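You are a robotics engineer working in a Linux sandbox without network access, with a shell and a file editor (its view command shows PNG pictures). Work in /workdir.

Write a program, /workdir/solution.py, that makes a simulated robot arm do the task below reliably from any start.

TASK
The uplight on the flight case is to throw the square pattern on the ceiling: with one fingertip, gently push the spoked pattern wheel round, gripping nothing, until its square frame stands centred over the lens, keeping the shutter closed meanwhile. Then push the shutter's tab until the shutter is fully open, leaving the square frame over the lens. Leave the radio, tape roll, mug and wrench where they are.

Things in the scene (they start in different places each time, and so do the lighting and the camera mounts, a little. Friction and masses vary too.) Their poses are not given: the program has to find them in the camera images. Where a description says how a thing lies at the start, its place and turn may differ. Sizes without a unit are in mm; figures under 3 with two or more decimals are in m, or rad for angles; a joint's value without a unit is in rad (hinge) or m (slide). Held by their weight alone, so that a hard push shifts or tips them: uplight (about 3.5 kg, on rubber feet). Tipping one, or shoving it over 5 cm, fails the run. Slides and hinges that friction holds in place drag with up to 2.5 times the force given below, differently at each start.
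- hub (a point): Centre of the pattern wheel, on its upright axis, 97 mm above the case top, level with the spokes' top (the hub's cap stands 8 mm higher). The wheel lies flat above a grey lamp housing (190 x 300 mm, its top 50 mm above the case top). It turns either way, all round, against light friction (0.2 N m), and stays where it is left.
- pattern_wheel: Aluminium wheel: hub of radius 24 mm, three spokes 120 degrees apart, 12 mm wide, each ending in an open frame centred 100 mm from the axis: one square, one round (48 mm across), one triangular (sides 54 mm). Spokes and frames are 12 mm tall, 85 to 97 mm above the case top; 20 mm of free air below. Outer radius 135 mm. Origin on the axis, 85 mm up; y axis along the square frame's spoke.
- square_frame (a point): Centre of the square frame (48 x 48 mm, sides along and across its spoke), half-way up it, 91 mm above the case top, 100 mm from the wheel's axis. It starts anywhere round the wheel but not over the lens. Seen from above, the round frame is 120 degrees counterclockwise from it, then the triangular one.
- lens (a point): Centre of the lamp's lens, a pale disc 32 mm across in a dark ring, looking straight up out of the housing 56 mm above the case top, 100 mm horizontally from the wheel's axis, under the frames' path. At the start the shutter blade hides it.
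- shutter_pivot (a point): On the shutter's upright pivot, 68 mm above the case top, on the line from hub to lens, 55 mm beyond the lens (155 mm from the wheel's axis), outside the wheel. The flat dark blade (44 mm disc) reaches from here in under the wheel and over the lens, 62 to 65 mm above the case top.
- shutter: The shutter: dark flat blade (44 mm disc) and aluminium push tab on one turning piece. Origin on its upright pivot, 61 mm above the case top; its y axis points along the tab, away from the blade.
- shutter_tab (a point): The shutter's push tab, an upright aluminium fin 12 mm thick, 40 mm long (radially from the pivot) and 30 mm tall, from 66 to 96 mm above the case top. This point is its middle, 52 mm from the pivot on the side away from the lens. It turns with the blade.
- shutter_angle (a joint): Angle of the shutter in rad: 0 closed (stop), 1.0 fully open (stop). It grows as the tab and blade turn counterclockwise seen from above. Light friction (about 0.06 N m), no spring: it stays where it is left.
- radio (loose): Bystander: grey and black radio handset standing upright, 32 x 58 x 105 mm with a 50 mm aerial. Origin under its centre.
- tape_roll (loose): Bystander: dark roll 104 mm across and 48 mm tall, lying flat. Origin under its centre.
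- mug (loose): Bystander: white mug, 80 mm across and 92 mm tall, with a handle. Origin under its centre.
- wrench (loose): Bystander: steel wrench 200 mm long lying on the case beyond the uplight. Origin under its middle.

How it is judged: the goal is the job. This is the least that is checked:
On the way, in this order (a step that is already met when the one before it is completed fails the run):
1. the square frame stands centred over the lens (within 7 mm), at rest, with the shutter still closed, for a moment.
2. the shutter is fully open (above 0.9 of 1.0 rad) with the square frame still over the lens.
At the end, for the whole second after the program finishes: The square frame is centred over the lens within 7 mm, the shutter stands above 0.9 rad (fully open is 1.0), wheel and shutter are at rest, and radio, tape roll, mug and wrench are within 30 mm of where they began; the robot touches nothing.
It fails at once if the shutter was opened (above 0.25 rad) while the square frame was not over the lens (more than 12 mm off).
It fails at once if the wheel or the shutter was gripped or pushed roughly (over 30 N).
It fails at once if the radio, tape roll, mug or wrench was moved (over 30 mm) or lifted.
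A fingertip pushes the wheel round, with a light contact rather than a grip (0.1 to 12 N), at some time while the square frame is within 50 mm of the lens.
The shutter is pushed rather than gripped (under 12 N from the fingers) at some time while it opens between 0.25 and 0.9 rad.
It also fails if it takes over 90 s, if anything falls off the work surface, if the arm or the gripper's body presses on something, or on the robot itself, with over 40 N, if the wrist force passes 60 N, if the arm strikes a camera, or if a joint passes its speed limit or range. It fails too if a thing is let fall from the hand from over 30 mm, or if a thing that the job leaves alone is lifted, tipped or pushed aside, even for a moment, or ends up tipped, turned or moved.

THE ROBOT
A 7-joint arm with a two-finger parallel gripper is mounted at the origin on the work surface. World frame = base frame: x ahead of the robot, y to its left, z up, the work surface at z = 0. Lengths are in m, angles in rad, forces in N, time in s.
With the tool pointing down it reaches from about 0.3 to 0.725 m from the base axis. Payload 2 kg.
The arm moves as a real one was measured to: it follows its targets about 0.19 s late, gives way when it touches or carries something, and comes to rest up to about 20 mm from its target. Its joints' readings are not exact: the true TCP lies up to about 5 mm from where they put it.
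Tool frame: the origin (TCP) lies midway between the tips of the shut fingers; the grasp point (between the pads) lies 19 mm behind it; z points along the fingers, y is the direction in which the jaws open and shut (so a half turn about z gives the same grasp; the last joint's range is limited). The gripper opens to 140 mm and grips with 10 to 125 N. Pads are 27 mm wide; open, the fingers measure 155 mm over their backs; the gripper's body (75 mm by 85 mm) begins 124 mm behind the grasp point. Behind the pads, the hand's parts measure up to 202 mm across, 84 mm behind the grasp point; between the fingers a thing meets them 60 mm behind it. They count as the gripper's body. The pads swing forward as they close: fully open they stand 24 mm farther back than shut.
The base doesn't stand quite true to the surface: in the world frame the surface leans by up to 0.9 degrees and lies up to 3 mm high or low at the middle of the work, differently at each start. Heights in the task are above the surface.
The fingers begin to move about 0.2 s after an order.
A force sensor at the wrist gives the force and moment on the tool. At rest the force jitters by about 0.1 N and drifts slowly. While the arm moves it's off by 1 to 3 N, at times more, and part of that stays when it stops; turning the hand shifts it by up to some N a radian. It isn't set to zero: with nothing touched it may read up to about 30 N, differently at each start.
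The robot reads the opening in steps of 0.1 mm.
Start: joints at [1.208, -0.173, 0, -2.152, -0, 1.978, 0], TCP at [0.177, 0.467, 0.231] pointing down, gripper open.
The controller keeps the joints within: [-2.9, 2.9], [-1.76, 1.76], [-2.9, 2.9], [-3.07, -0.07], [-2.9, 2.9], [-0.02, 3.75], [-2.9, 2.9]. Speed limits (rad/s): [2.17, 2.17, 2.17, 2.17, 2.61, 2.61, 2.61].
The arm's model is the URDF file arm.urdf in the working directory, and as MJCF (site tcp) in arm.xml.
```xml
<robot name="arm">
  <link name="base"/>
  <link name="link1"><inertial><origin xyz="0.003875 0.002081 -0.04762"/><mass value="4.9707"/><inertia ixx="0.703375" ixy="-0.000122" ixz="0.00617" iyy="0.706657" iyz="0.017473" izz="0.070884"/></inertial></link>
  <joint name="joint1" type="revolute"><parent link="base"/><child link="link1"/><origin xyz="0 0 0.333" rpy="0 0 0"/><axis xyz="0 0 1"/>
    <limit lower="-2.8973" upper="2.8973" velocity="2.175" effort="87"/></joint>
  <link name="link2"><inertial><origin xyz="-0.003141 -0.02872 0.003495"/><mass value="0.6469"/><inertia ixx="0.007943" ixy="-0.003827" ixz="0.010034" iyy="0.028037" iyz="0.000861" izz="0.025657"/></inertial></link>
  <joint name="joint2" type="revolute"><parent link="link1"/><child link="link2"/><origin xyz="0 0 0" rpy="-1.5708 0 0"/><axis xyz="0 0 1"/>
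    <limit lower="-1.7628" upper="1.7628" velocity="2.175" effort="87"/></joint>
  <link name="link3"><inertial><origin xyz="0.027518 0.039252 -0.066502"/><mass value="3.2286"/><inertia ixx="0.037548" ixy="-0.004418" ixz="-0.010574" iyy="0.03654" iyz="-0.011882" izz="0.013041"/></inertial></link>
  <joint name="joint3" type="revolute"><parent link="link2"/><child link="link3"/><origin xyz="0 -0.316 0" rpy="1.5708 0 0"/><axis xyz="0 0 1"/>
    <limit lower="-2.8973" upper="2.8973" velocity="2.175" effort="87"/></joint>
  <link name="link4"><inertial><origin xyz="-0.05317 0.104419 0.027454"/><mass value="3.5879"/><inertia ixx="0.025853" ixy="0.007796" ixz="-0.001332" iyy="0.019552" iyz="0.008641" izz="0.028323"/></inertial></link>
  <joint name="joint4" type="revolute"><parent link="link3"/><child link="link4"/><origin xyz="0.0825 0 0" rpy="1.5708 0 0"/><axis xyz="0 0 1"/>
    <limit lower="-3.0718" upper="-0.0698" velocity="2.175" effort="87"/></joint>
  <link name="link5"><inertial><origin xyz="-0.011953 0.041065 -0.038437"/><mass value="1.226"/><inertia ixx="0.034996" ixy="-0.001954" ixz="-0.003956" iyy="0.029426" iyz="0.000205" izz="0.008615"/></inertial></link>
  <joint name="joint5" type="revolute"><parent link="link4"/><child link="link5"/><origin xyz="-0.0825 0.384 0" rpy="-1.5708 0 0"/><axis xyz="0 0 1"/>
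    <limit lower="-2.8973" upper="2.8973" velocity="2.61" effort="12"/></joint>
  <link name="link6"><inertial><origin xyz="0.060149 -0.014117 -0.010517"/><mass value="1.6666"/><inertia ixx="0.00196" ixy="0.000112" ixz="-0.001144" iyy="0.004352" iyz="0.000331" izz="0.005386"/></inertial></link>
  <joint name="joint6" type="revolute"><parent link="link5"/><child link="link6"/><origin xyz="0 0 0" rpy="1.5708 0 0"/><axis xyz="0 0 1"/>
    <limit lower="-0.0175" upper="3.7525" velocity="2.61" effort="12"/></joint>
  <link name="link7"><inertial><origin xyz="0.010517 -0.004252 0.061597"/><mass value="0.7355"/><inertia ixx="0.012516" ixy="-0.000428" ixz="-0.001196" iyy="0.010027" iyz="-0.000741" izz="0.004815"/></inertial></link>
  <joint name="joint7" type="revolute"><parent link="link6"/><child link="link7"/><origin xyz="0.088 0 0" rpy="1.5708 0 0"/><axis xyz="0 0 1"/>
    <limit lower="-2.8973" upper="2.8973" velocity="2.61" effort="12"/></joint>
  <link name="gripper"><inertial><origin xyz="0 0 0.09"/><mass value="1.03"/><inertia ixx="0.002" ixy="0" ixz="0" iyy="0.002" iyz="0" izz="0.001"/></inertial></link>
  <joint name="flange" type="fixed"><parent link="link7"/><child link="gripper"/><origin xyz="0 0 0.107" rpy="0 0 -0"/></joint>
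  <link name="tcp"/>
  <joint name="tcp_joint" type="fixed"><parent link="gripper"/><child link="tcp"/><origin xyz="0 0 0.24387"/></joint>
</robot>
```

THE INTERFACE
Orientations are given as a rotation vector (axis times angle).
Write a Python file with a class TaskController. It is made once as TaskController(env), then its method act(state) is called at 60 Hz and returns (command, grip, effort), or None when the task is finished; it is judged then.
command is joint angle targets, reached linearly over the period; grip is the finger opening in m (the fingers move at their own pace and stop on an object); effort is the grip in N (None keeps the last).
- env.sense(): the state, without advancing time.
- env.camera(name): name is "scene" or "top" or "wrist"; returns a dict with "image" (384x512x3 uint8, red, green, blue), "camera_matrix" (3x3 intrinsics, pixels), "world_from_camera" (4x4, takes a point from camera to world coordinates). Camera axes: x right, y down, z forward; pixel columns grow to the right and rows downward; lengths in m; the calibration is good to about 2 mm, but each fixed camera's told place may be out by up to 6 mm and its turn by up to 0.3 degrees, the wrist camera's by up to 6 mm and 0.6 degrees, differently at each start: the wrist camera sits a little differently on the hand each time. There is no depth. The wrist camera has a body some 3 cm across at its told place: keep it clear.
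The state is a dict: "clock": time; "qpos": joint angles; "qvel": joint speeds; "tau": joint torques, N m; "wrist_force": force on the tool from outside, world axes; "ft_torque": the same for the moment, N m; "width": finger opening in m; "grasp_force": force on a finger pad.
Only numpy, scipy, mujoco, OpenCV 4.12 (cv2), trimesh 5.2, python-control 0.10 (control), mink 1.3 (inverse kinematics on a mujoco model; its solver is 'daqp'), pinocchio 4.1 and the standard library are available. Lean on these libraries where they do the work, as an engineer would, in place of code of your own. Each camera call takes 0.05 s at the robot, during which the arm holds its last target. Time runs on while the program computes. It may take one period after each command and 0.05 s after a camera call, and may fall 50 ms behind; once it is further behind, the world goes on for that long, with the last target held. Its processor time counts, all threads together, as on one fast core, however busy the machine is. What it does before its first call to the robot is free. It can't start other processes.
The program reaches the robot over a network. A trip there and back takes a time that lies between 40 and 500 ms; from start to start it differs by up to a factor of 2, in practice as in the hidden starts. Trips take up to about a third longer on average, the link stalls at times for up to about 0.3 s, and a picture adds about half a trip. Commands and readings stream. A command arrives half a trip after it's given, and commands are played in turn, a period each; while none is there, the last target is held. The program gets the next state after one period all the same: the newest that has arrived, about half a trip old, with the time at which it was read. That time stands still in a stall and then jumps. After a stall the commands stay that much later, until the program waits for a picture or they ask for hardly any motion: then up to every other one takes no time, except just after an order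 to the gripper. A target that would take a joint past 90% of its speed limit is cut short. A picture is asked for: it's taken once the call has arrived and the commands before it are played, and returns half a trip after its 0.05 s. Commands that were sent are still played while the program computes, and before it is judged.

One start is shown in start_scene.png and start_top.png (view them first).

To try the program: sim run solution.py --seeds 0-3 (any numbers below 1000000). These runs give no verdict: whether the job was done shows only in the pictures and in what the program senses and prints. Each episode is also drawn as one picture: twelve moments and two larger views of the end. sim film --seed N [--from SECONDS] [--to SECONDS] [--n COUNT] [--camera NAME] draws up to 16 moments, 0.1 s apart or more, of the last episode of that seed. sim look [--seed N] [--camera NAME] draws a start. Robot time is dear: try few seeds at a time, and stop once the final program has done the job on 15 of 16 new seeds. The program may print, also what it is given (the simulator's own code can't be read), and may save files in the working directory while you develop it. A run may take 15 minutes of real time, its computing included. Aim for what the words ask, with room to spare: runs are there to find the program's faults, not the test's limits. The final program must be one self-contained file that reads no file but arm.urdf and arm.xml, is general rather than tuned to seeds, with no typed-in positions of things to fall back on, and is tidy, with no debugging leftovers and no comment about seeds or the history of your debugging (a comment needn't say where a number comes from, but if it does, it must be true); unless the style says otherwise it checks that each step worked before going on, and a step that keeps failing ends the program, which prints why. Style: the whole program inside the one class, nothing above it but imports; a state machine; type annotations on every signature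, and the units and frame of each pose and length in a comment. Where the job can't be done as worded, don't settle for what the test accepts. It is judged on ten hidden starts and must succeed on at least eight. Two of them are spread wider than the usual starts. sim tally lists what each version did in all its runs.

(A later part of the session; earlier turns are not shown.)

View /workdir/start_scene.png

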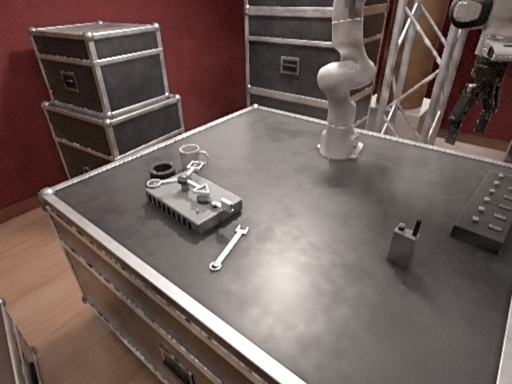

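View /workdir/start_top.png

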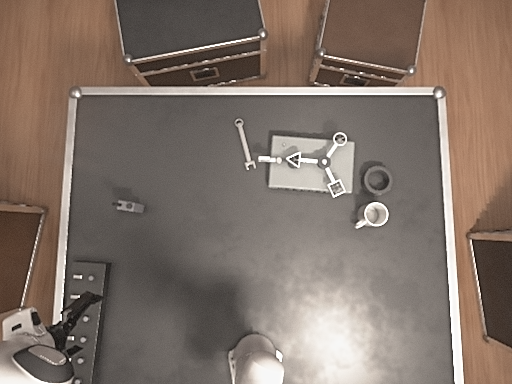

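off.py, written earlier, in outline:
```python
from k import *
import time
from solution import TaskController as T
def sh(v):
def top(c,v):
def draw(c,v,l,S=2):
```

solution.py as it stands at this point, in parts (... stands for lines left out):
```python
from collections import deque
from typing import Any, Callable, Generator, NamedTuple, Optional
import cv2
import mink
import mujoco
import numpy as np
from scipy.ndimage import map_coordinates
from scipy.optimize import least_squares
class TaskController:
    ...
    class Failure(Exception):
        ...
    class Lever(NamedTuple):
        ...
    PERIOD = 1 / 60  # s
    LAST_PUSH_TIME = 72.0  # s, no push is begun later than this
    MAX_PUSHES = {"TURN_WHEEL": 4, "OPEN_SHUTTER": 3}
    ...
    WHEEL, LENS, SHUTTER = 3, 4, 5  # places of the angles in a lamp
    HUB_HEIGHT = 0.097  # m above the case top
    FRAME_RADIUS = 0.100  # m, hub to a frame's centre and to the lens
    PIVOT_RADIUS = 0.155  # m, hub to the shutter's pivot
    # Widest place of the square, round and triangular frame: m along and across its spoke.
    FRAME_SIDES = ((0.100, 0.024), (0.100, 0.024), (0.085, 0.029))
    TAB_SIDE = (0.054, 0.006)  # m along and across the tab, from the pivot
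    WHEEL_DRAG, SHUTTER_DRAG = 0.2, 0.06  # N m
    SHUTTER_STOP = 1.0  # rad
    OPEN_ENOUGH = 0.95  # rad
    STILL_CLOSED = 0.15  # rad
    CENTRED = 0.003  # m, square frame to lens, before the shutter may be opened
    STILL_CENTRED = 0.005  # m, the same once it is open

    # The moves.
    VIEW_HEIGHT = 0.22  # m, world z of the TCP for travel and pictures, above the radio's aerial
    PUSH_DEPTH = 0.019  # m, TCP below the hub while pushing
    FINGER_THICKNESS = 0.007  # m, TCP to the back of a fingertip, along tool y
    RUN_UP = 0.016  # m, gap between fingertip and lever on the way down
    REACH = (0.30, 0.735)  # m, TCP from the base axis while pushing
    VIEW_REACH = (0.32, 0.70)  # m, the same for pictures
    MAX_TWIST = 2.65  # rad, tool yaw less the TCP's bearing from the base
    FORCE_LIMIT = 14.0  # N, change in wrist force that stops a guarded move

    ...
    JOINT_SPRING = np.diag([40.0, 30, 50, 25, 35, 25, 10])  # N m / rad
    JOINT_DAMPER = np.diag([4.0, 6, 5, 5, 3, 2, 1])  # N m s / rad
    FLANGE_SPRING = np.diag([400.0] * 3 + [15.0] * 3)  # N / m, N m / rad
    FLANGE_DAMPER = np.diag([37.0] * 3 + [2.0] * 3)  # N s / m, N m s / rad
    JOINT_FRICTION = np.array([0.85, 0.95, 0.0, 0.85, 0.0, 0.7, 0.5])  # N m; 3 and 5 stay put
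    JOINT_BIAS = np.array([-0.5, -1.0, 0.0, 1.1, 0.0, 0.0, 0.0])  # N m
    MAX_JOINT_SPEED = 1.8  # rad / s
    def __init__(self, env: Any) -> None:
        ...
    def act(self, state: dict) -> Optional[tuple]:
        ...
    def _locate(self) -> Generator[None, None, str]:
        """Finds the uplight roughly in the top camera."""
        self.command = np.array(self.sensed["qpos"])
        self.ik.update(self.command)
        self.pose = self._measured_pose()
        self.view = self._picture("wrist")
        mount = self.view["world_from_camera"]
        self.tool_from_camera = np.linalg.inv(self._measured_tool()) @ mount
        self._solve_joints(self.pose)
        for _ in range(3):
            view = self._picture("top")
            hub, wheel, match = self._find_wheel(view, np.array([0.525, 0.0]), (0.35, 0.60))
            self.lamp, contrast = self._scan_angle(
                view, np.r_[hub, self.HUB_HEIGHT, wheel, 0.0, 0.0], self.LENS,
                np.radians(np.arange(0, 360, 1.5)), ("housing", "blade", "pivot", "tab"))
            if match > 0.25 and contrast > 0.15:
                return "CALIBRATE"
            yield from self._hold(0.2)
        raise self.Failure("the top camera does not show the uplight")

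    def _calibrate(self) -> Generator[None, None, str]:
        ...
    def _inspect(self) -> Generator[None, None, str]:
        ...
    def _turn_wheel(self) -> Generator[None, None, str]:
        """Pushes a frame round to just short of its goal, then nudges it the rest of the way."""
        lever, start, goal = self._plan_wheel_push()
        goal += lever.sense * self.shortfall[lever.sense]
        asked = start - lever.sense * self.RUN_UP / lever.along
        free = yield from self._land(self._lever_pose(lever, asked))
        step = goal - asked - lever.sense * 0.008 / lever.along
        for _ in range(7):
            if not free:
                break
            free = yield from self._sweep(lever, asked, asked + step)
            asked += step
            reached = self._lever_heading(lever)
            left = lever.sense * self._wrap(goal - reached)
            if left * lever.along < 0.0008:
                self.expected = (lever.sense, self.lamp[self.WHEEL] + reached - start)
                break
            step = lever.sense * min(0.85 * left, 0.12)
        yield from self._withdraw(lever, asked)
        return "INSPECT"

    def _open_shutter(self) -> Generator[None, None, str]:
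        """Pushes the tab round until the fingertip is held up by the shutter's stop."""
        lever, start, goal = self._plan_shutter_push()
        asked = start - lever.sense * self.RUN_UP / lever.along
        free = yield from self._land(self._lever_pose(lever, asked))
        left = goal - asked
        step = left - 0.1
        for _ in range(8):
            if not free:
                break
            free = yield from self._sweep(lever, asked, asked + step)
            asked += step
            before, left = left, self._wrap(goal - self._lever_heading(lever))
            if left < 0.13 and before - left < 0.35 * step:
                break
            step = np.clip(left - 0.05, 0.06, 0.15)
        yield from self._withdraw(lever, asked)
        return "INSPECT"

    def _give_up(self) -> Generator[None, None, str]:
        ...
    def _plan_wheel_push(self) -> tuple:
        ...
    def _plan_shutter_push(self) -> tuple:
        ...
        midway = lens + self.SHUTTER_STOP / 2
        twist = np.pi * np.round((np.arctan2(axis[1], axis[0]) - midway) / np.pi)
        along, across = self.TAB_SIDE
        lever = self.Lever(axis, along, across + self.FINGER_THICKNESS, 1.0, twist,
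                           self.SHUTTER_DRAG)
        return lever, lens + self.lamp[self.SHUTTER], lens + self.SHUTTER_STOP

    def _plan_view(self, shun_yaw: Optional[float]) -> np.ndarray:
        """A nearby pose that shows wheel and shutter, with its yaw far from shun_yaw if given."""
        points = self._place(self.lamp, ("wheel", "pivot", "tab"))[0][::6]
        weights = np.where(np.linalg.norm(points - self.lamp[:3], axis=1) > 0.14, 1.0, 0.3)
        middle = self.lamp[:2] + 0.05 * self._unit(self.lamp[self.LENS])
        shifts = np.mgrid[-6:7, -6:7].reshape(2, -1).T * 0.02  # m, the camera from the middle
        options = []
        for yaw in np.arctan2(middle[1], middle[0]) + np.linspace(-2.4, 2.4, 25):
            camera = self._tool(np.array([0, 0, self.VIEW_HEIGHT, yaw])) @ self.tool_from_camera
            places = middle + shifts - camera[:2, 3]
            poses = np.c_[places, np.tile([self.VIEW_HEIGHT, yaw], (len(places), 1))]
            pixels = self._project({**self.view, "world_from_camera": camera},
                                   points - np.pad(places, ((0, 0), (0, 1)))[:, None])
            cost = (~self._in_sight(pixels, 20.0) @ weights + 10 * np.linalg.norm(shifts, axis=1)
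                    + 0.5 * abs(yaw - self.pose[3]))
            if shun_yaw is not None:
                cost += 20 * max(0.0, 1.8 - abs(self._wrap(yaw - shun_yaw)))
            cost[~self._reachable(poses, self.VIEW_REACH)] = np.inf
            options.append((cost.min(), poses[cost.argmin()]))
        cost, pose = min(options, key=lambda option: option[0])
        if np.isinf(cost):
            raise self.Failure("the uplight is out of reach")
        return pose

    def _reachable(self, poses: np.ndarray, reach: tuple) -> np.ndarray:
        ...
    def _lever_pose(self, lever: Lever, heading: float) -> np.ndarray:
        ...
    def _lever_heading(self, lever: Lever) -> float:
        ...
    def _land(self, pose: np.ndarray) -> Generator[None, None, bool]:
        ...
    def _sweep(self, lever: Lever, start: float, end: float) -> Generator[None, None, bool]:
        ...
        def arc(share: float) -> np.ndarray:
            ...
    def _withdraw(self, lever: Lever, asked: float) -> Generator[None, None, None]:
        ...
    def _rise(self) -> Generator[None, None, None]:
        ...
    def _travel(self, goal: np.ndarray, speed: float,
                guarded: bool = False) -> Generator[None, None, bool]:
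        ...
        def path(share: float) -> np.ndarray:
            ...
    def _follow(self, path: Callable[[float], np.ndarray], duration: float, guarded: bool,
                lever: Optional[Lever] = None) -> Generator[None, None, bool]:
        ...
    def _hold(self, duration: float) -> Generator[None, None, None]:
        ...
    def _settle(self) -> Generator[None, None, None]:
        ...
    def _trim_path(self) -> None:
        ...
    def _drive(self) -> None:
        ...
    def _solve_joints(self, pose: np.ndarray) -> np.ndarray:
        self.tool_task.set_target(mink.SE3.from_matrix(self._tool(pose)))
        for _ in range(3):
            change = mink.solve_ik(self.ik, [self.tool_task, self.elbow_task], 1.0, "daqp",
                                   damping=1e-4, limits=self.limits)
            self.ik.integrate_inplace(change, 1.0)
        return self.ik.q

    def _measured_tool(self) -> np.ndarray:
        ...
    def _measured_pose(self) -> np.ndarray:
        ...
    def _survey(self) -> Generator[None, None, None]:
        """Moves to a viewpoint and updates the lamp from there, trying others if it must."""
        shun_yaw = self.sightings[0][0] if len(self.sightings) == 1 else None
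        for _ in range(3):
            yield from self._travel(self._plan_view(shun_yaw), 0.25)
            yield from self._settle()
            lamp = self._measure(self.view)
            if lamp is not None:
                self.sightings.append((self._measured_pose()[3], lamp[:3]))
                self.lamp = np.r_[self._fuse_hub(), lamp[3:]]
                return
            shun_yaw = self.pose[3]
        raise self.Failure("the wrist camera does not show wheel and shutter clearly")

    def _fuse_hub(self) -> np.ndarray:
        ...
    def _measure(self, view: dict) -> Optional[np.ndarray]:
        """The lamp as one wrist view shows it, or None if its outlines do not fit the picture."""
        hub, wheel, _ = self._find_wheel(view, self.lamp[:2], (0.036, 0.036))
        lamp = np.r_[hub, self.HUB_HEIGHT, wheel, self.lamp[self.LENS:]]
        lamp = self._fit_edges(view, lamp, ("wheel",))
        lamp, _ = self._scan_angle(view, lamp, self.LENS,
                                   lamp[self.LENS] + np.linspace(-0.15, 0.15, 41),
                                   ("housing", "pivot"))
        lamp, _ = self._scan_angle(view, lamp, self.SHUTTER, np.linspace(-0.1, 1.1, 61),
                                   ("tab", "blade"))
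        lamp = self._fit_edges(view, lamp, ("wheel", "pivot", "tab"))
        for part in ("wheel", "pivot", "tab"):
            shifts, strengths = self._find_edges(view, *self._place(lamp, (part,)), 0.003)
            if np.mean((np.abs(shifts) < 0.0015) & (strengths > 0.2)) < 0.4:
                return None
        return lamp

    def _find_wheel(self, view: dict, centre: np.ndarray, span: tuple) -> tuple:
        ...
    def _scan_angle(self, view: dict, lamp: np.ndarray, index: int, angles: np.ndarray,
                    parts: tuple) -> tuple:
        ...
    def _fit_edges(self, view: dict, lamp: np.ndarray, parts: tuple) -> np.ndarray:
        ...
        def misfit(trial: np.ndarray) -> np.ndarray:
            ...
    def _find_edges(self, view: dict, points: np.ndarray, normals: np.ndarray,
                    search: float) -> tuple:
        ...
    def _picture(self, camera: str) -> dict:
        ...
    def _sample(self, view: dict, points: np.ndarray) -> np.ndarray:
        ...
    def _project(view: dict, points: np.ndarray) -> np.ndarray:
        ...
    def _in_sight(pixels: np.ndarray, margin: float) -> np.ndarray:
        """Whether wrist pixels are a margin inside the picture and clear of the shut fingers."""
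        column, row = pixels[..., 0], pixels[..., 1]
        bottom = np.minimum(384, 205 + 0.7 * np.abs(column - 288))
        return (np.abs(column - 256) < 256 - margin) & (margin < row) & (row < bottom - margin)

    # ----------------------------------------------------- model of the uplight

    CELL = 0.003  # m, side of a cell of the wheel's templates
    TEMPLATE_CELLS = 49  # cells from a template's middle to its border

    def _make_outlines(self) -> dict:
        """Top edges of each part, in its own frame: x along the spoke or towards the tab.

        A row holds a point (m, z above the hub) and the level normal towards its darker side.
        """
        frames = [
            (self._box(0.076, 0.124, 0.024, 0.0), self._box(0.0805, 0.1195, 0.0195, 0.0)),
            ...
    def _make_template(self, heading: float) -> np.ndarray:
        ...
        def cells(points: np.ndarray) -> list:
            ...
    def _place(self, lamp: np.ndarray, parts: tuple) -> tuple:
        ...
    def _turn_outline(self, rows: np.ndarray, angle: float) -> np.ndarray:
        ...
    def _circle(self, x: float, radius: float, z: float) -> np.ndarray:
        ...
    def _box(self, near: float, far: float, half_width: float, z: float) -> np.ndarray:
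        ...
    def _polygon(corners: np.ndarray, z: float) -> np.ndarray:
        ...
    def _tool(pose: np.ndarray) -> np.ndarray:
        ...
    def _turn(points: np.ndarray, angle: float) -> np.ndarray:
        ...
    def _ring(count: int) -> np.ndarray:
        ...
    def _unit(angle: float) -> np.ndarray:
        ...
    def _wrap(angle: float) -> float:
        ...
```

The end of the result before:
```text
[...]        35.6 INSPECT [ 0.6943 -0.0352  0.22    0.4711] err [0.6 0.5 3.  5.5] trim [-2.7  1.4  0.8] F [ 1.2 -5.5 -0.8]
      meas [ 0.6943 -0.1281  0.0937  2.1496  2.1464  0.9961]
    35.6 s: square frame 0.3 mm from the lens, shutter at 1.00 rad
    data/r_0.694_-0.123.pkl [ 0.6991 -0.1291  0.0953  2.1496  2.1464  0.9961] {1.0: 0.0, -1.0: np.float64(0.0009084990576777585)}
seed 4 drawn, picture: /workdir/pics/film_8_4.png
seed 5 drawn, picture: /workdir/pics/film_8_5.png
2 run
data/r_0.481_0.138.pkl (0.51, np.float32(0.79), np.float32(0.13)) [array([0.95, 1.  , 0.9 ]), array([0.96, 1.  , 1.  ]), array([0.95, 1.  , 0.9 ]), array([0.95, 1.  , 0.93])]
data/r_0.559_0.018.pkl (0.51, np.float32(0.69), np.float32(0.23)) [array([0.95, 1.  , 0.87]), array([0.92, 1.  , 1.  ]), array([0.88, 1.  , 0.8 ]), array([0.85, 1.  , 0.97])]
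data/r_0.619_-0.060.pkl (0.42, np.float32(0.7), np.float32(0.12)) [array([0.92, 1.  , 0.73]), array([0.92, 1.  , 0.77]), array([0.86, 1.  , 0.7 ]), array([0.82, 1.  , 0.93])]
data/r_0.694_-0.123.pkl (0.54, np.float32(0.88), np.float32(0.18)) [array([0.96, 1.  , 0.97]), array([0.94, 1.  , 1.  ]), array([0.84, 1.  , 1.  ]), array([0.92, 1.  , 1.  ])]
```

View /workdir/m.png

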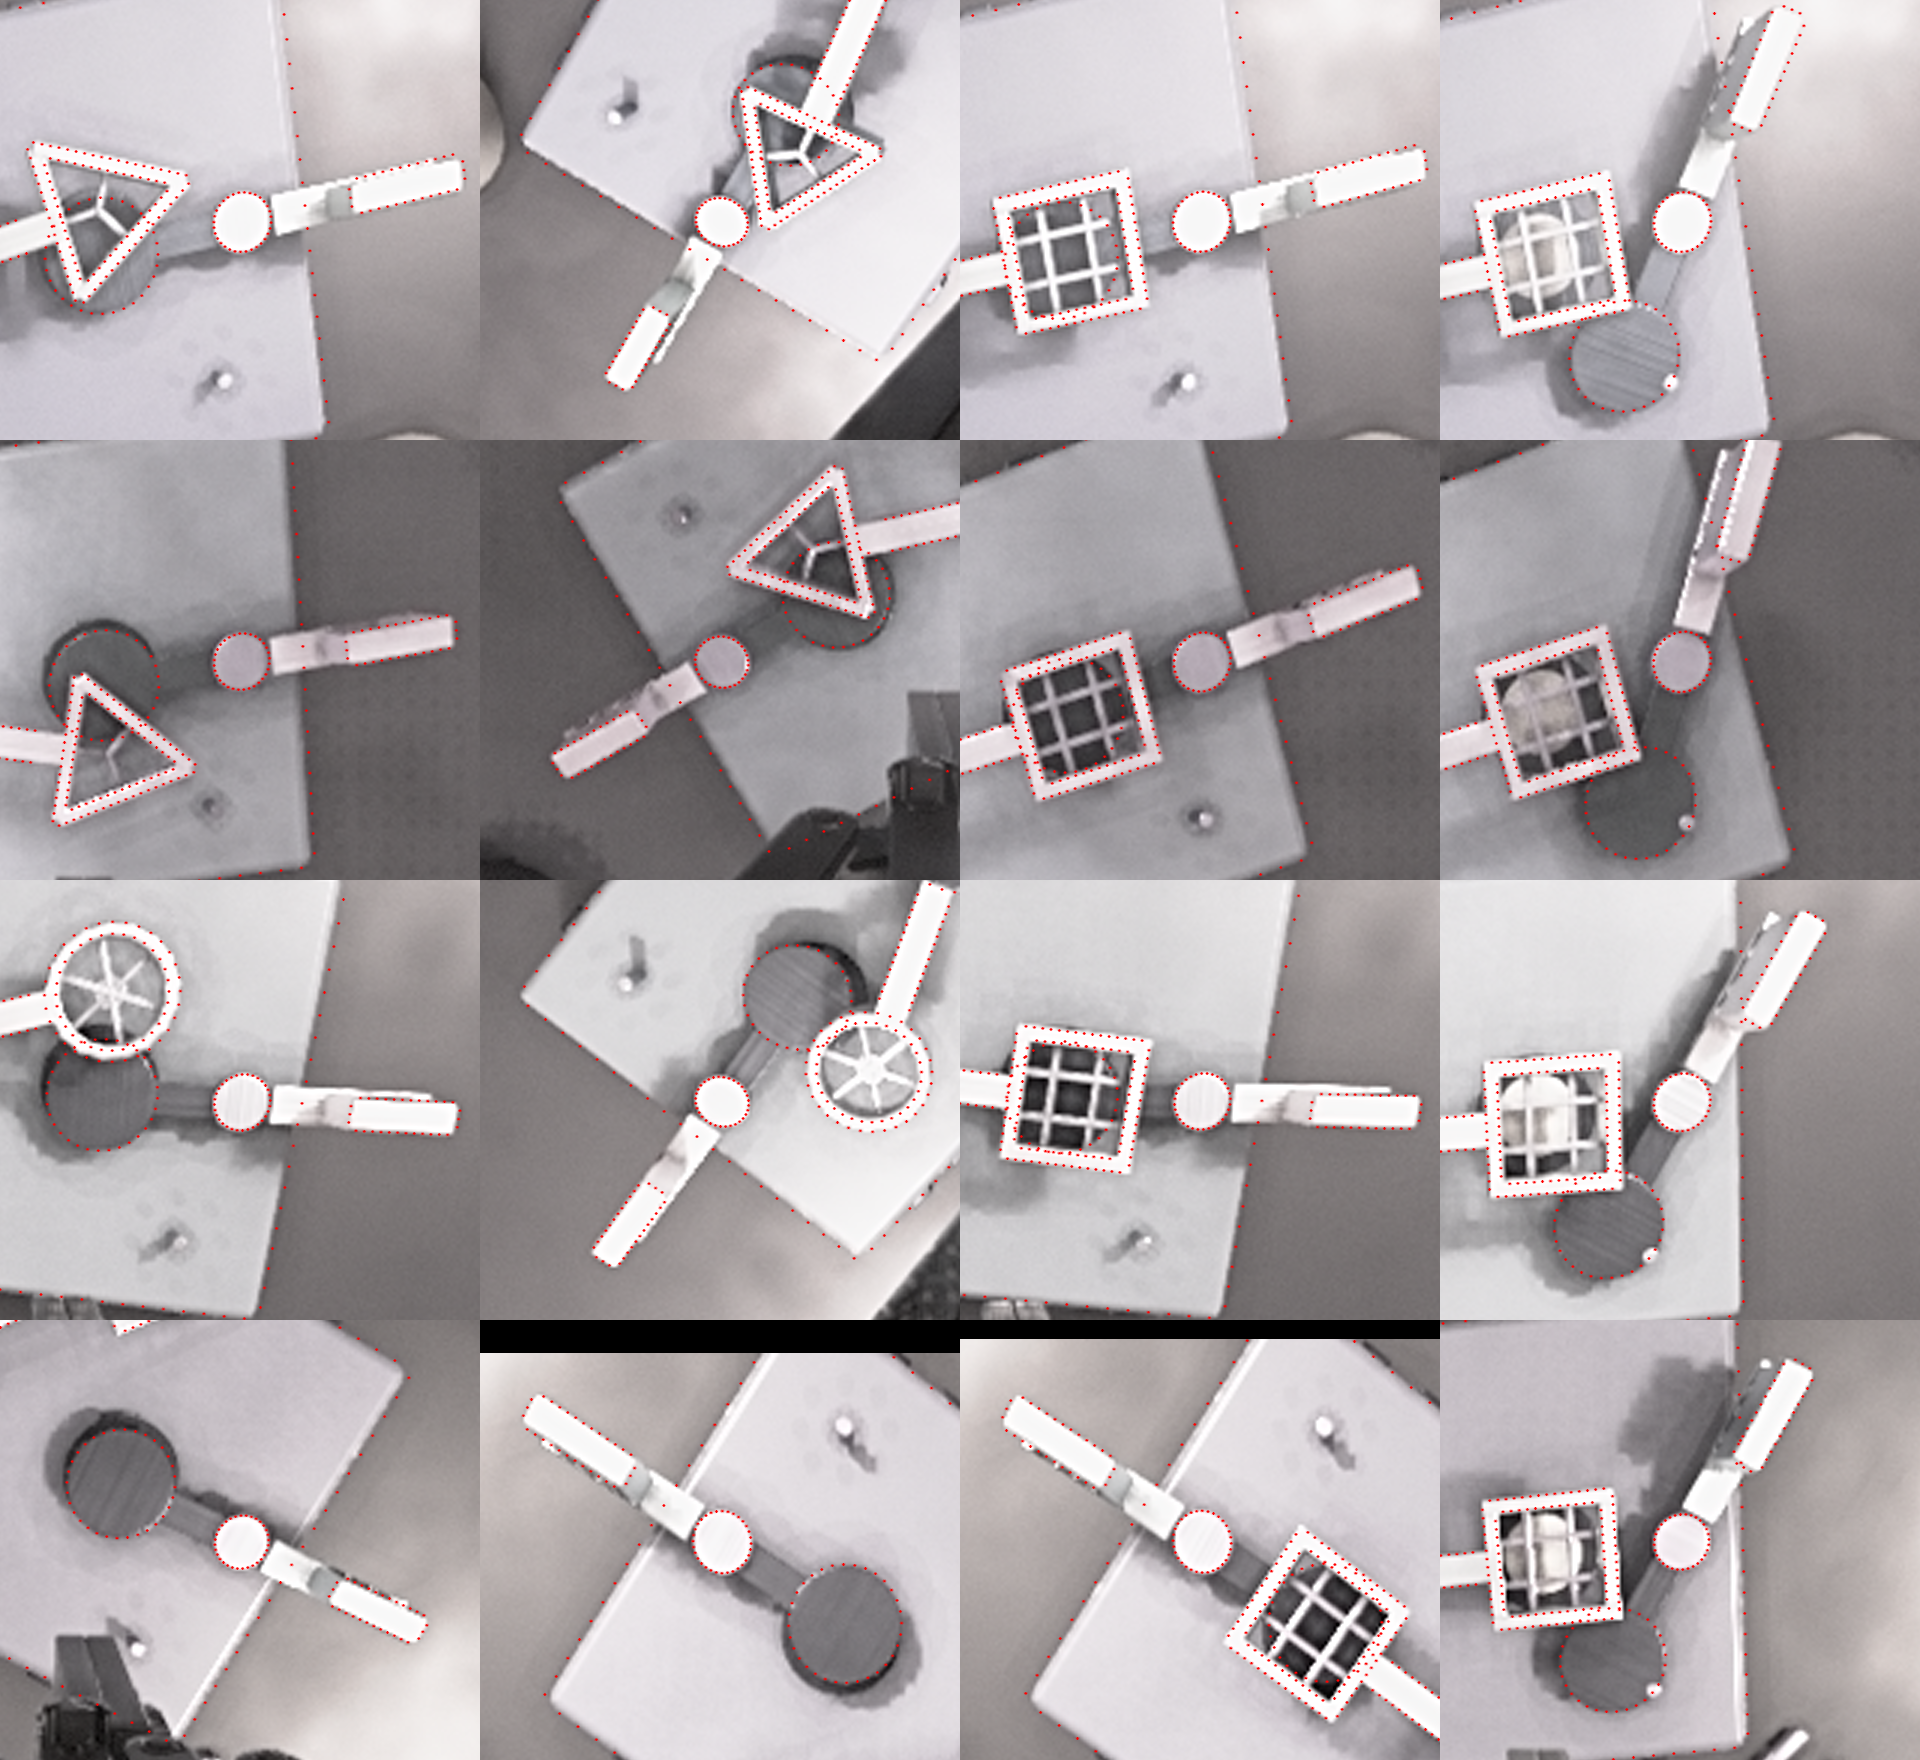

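```bash
cd /workdir; python3 - <<'E'
s=open('solution.py').read()
def rep(a,b):
    global s
    assert s.count(a)==1,a
    s=s.replace(a,b)
rep("STILL_CLOSED = 0.15","STILL_CLOSED = 0.2")
rep("CENTRED = 0.003 ","CENTRED = 0.0025 ")
rep("FINGER_THICKNESS = 0.007 ","FINGER_THICKNESS = 0.0075 ")
rep('''    def _plan_view(self, shun_yaw: Optional[float]) -> np.ndarray:
        """A nearby pose that shows wheel and shutter, with its yaw far from shun_yaw if given."""
''','''    def _plan_view(self, shun_yaw: Optional[float], aside: float) -> np.ndarray:
        """A nearby pose that shows wheel and shutter, with its yaw far from shun_yaw if given.

        The camera is wanted aside (m) to the left of the line from hub to lens.
        """
''')
rep("self.lamp[:2] + 0.05 * self._unit(self.lamp[self.LENS])","self.lamp[:2] + self._turn(np.array([0.05, aside]), self.lamp[self.LENS])")
rep('''        for _ in range(3):
            yield from self._travel(self._plan_view(shun_yaw), 0.25)''','''        for aside in (0.0, 0.08, -0.08):
            yield from self._travel(self._plan_view(shun_yaw, aside), 0.25)''')
rep('''            shun_yaw = self.pose[3]
''','''            print("The wrist picture was unclear")
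''')
rep('''        lamp = self._fit_edges(view, lamp, ("wheel", "pivot", "tab"))
        for part in ("wheel", "pivot", "tab"):
            shifts, strengths = self._find_edges(view, *self._place(lamp, (part,)), 0.003)
            if np.mean((np.abs(shifts) < 0.0015) & (strengths > 0.2)) < 0.4:
                return None
        return lamp
''','''        parts = ("wheel", "pivot", "tab", "blade")
        lamp = self._fit_edges(view, lamp, parts)
        seen = {part: self._edge_share(view, lamp, part) > 0.45 for part in parts}
        return lamp if seen["wheel"] and seen["pivot"] and (seen["tab"] or seen["blade"]) else None

    def _edge_share(self, view: dict, lamp: np.ndarray, part: str) -> float:
        """The share of a part's outline that lies on edges in a wrist view."""
        shifts, strengths = self._find_edges(view, *self._place(lamp, (part,)), 0.003)
        return float(np.mean((np.abs(shifts) < 0.0015) & (strengths > 0.2)))
''')
# plan the next view for where things now are
rep('''        yield from self._withdraw(lever, asked)
        return "INSPECT"

    def _open''','''        self.lamp[self.WHEEL] += asked - start
        yield from self._withdraw(lever, asked)
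        return "INSPECT"

    def _open''')
rep('''        yield from self._withdraw(lever, asked)
        return "INSPECT"

    def _give''','''        self.lamp[self.SHUTTER] += asked - start
        yield from self._withdraw(lever, asked)
        return "INSPECT"

    def _give''')
rep('''    CELL = 0.003  # m, side of a cell of the wheel's templates
    TEMPLATE_CELLS = 49  # cells from a template's middle to its border

''','')
rep('''    # The moves.
''','''    # The wheel's templates.
    CELL = 0.003  # m, side of a cell
    TEMPLATE_CELLS = 49  # cells from a template's middle to its border

    # The moves.
''')
open('solution.py','w').write(s)
E
for s in $(seq 10 39); do sim look --seed $s --camera top; done | awk '{print $2}' > looks.txt
cat > o3.py <<'E'
from off import *
import glob
c=T(None)
for f in sorted(glob.glob('data/r_*')):
    V,L=pickle.load(open(f,'rb'))
    for v in V:
        if len(v)>5: c.lamp=v[4];l=c._measure(sh(v[2]));print(((l-v[5])*1e3).round(1),c._edge_share(v[2],l,'blade'))
v=V[1][2];R=[]
for i,f in enumerate(open('looks.txt').read().split()):
    im=cv2.imread(f);v['image']=im[...,::-1].copy();r=top(c,v);c.lamp=r[0];lv,a,b=c._plan_shutter_push();w,s,g=c._plan_wheel_push()
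    P=np.array([c._lever_pose(lv,x) for x in np.linspace(a-.3,b,9)]);rr=np.hypot(P[:,0],P[:,1])
    print(i+10,r[0],*r[1:],'tab reach %.2f %.2f'%(rr.min(),rr.max()),'frame',round((s-r[0][3])%6.2832/2.094)%3,'turn %.2f of %.2f'%(g-s,c._wrap(r[0][4]-r[0][3])))
    u=c._project(v,r[0][:3]+np.r_[.05*c._unit(r[0][4]),0]).astype(int);R.append(cv2.resize(im[u[1]-80:u[1]+80,u[0]-80:u[0]+80],None,fx=2,fy=2))
cv2.imwrite('m.png',np.vstack([np.hstack(R[i:i+6]) for i in range(0,30,6)]))
E
python3 o3.py
```

View /workdir/m.png

```text
[ 0.  -0.   0.  -0.2  0.4 -2.5] 0.59375
[-0.   0.  -0.1 -0.2 -2.8 12.1] 0.46875
[-0.  -0.  -0.   0.   1.7 -8.2] 0.40625
[ 0.   0.   0.2 -0.  -1.7  7. ] 0.34375
[-0.  -0.   0.   0.1  0.7 -3.6] 0.3125
[  0.    0.    0.1   0.1   5.7 -23.2] 0.5625
[ 0.   0.   0.2  0.1 -1.   7.2] 0.40625
[-0.  -0.  -0.1  0.1 -0.3 -1.9] 0.53125
[ 0.  -0.  -0.   0.1 -0.8  5.3] 0.34375
[-0.   0.   0.1  0.  -1.9  8.3] 0.34375
[-0.   0.   0.  -0.   0.5 -2.1] 0.46875
[ 0.  -0.   0.  -0.  -0.7  4.2] 0.59375
[-0.  -0.  -0.   0.4  0.1  0.2] 0.375
[ 0.  -0.1 -0.2  0.3  0.5 -7.2] 0.4375
[-0.   0.   0.2 -0.2  1.1 -9.1] 0.40625
[ 0.  -0.  -0.2 -0.2 -0.4 -1.7] 0.59375
10 [ 0.613  -0.141   0.097   4.5029  1.3614  0.    ] 0.49 0.74 0.16 tab reach 0.62 0.69 frame 0 turn 3.14 of -3.14
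11 [ 0.502  -0.123   0.097   2.3038  0.8116  0.    ] 0.4 0.64 0.14 tab reach 0.61 0.66 frame 0 turn -1.49 of -1.49
12 [0.484  0.084  0.097  4.0317 1.6232 0.    ] 0.5 0.82 0.15 tab reach 0.52 0.58 frame 0 turn -2.41 of -2.41
13 [0.589  0.042  0.097  2.6704 1.5446 0.    ] 0.49 0.57 0.12 tab reach 0.60 0.67 frame 0 turn -1.13 of -1.13
14 [ 0.538  -0.018   0.097   5.3931  1.6232  0.    ] 0.5 0.85 0.14 tab reach 0.52 0.59 frame 0 turn 2.51 of 2.51
15 [ 0.592  -0.09    0.097   4.7647  1.3614  0.    ] 0.43 0.71 0.17 tab reach 0.61 0.67 frame 0 turn 2.88 of 2.88
16 [ 0.526  -0.045   0.097   5.2883  1.6232  0.    ] 0.5 0.76 0.21 tab reach 0.50 0.57 frame 0 turn 2.62 of 2.62
17 [ 0.505  -0.165   0.097   3.4558  1.6493  0.    ] 0.49 0.79 0.18 tab reach 0.45 0.52 frame 0 turn -1.81 of -1.81
18 [ 0.586  -0.03    0.097   0.1571  1.1781  0.    ] 0.49 0.65 0.13 tab reach 0.65 0.71 frame 0 turn 1.02 of 1.02
19 [ 0.529  -0.069   0.097   3.0369  0.8116  0.    ] 0.52 0.67 0.26 tab reach 0.64 0.69 frame 0 turn -2.23 of -2.23
20 [0.493  0.045  0.097  4.1364 1.4399 0.    ] 0.47 0.67 0.22 tab reach 0.54 0.60 frame 0 turn -2.70 of -2.70
21 [ 0.58   -0.108   0.097   3.0892  1.4399  0.    ] 0.47 0.84 0.15 tab reach 0.57 0.64 frame 0 turn -1.65 of -1.65
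22 [ 0.559  -0.054   0.097   4.7647  1.885   0.    ] 0.46 0.74 0.16 tab reach 0.48 0.54 frame 0 turn -2.88 of -2.88
23 [0.622  0.018  0.097  5.4454 1.6493 0.    ] 0.52 0.72 0.11 tab reach 0.61 0.67 frame 0 turn 2.49 of 2.49
24 [ 0.43   -0.102   0.097   4.8695  1.4923  0.    ] 0.56 0.82 0.14 tab reach 0.42 0.48 frame 0 turn 2.91 of 2.91
25 [ 0.592  -0.243   0.097   1.8326  1.021   0.    ] 0.43 0.67 0.32 tab reach 0.66 0.73 frame 0 turn -0.81 of -0.81
26 [ 0.568  -0.171   0.097   6.0737  1.5708  0.    ] 0.44 0.7 0.19 tab reach 0.53 0.60 frame 0 turn 1.78 of 1.78
27 [ 0.532  -0.009   0.097   0.      1.2305  0.    ] 0.43 0.75 0.14 tab reach 0.59 0.65 frame 0 turn 1.23 of 1.23
28 [0.529  0.096  0.097  2.8274 1.8064 0.    ] 0.45 0.56 0.22 tab reach 0.53 0.59 frame 0 turn -1.02 of -1.02
29 [ 0.538  -0.144   0.097   2.5133  1.1257  0.    ] 0.52 0.66 0.18 tab reach 0.59 0.65 frame 0 turn -1.39 of -1.39
30 [ 0.442  -0.114   0.097   5.7072  1.309   0.    ] 0.51 0.71 0.15 tab reach 0.46 0.53 frame 0 turn 1.88 of 1.88
31 [ 0.571  -0.162   0.097   5.0265  1.0996  0.    ] 0.37 0.79 0.2 tab reach 0.63 0.69 frame 0 turn 2.36 of 2.36
32 [ 0.454  -0.093   0.097   5.236   1.2566  0.    ] 0.48 0.77 0.18 tab reach 0.49 0.55 frame 0 turn 2.30 of 2.30
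33 [0.523  0.015  0.097  5.2883 1.7802 0.    ] 0.47 0.72 0.2 tab reach 0.49 0.55 frame 0 turn 2.78 of 2.78
34 [ 0.535  -0.12    0.097   4.5553  1.5708  0.    ] 0.48 0.77 0.29 tab reach 0.50 0.57 frame 0 turn -2.98 of -2.98
35 [ 0.625  -0.147   0.097   2.6704  1.4399  0.    ] 0.45 0.74 0.12 tab reach 0.61 0.68 frame 0 turn -1.23 of -1.23
36 [ 0.49   -0.141   0.097   4.9218  0.9948  0.    ] 0.53 0.79 0.11 tab reach 0.57 0.62 frame 0 turn 2.36 of 2.36
37 [ 0.619  -0.15    0.097   3.7176  1.4661  0.    ] 0.56 0.7 0.15 tab reach 0.60 0.67 frame 0 turn -2.25 of -2.25
38 [ 0.598  -0.156   0.097   0.2094  1.4137  0.    ] 0.51 0.86 0.15 tab reach 0.59 0.66 frame 0 turn 1.20 of 1.20
39 [ 0.475  -0.078   0.097   4.9218  1.4661  0.    ] 0.5 0.83 0.14 tab reach 0.47 0.54 frame 0 turn 2.83 of 2.83
```

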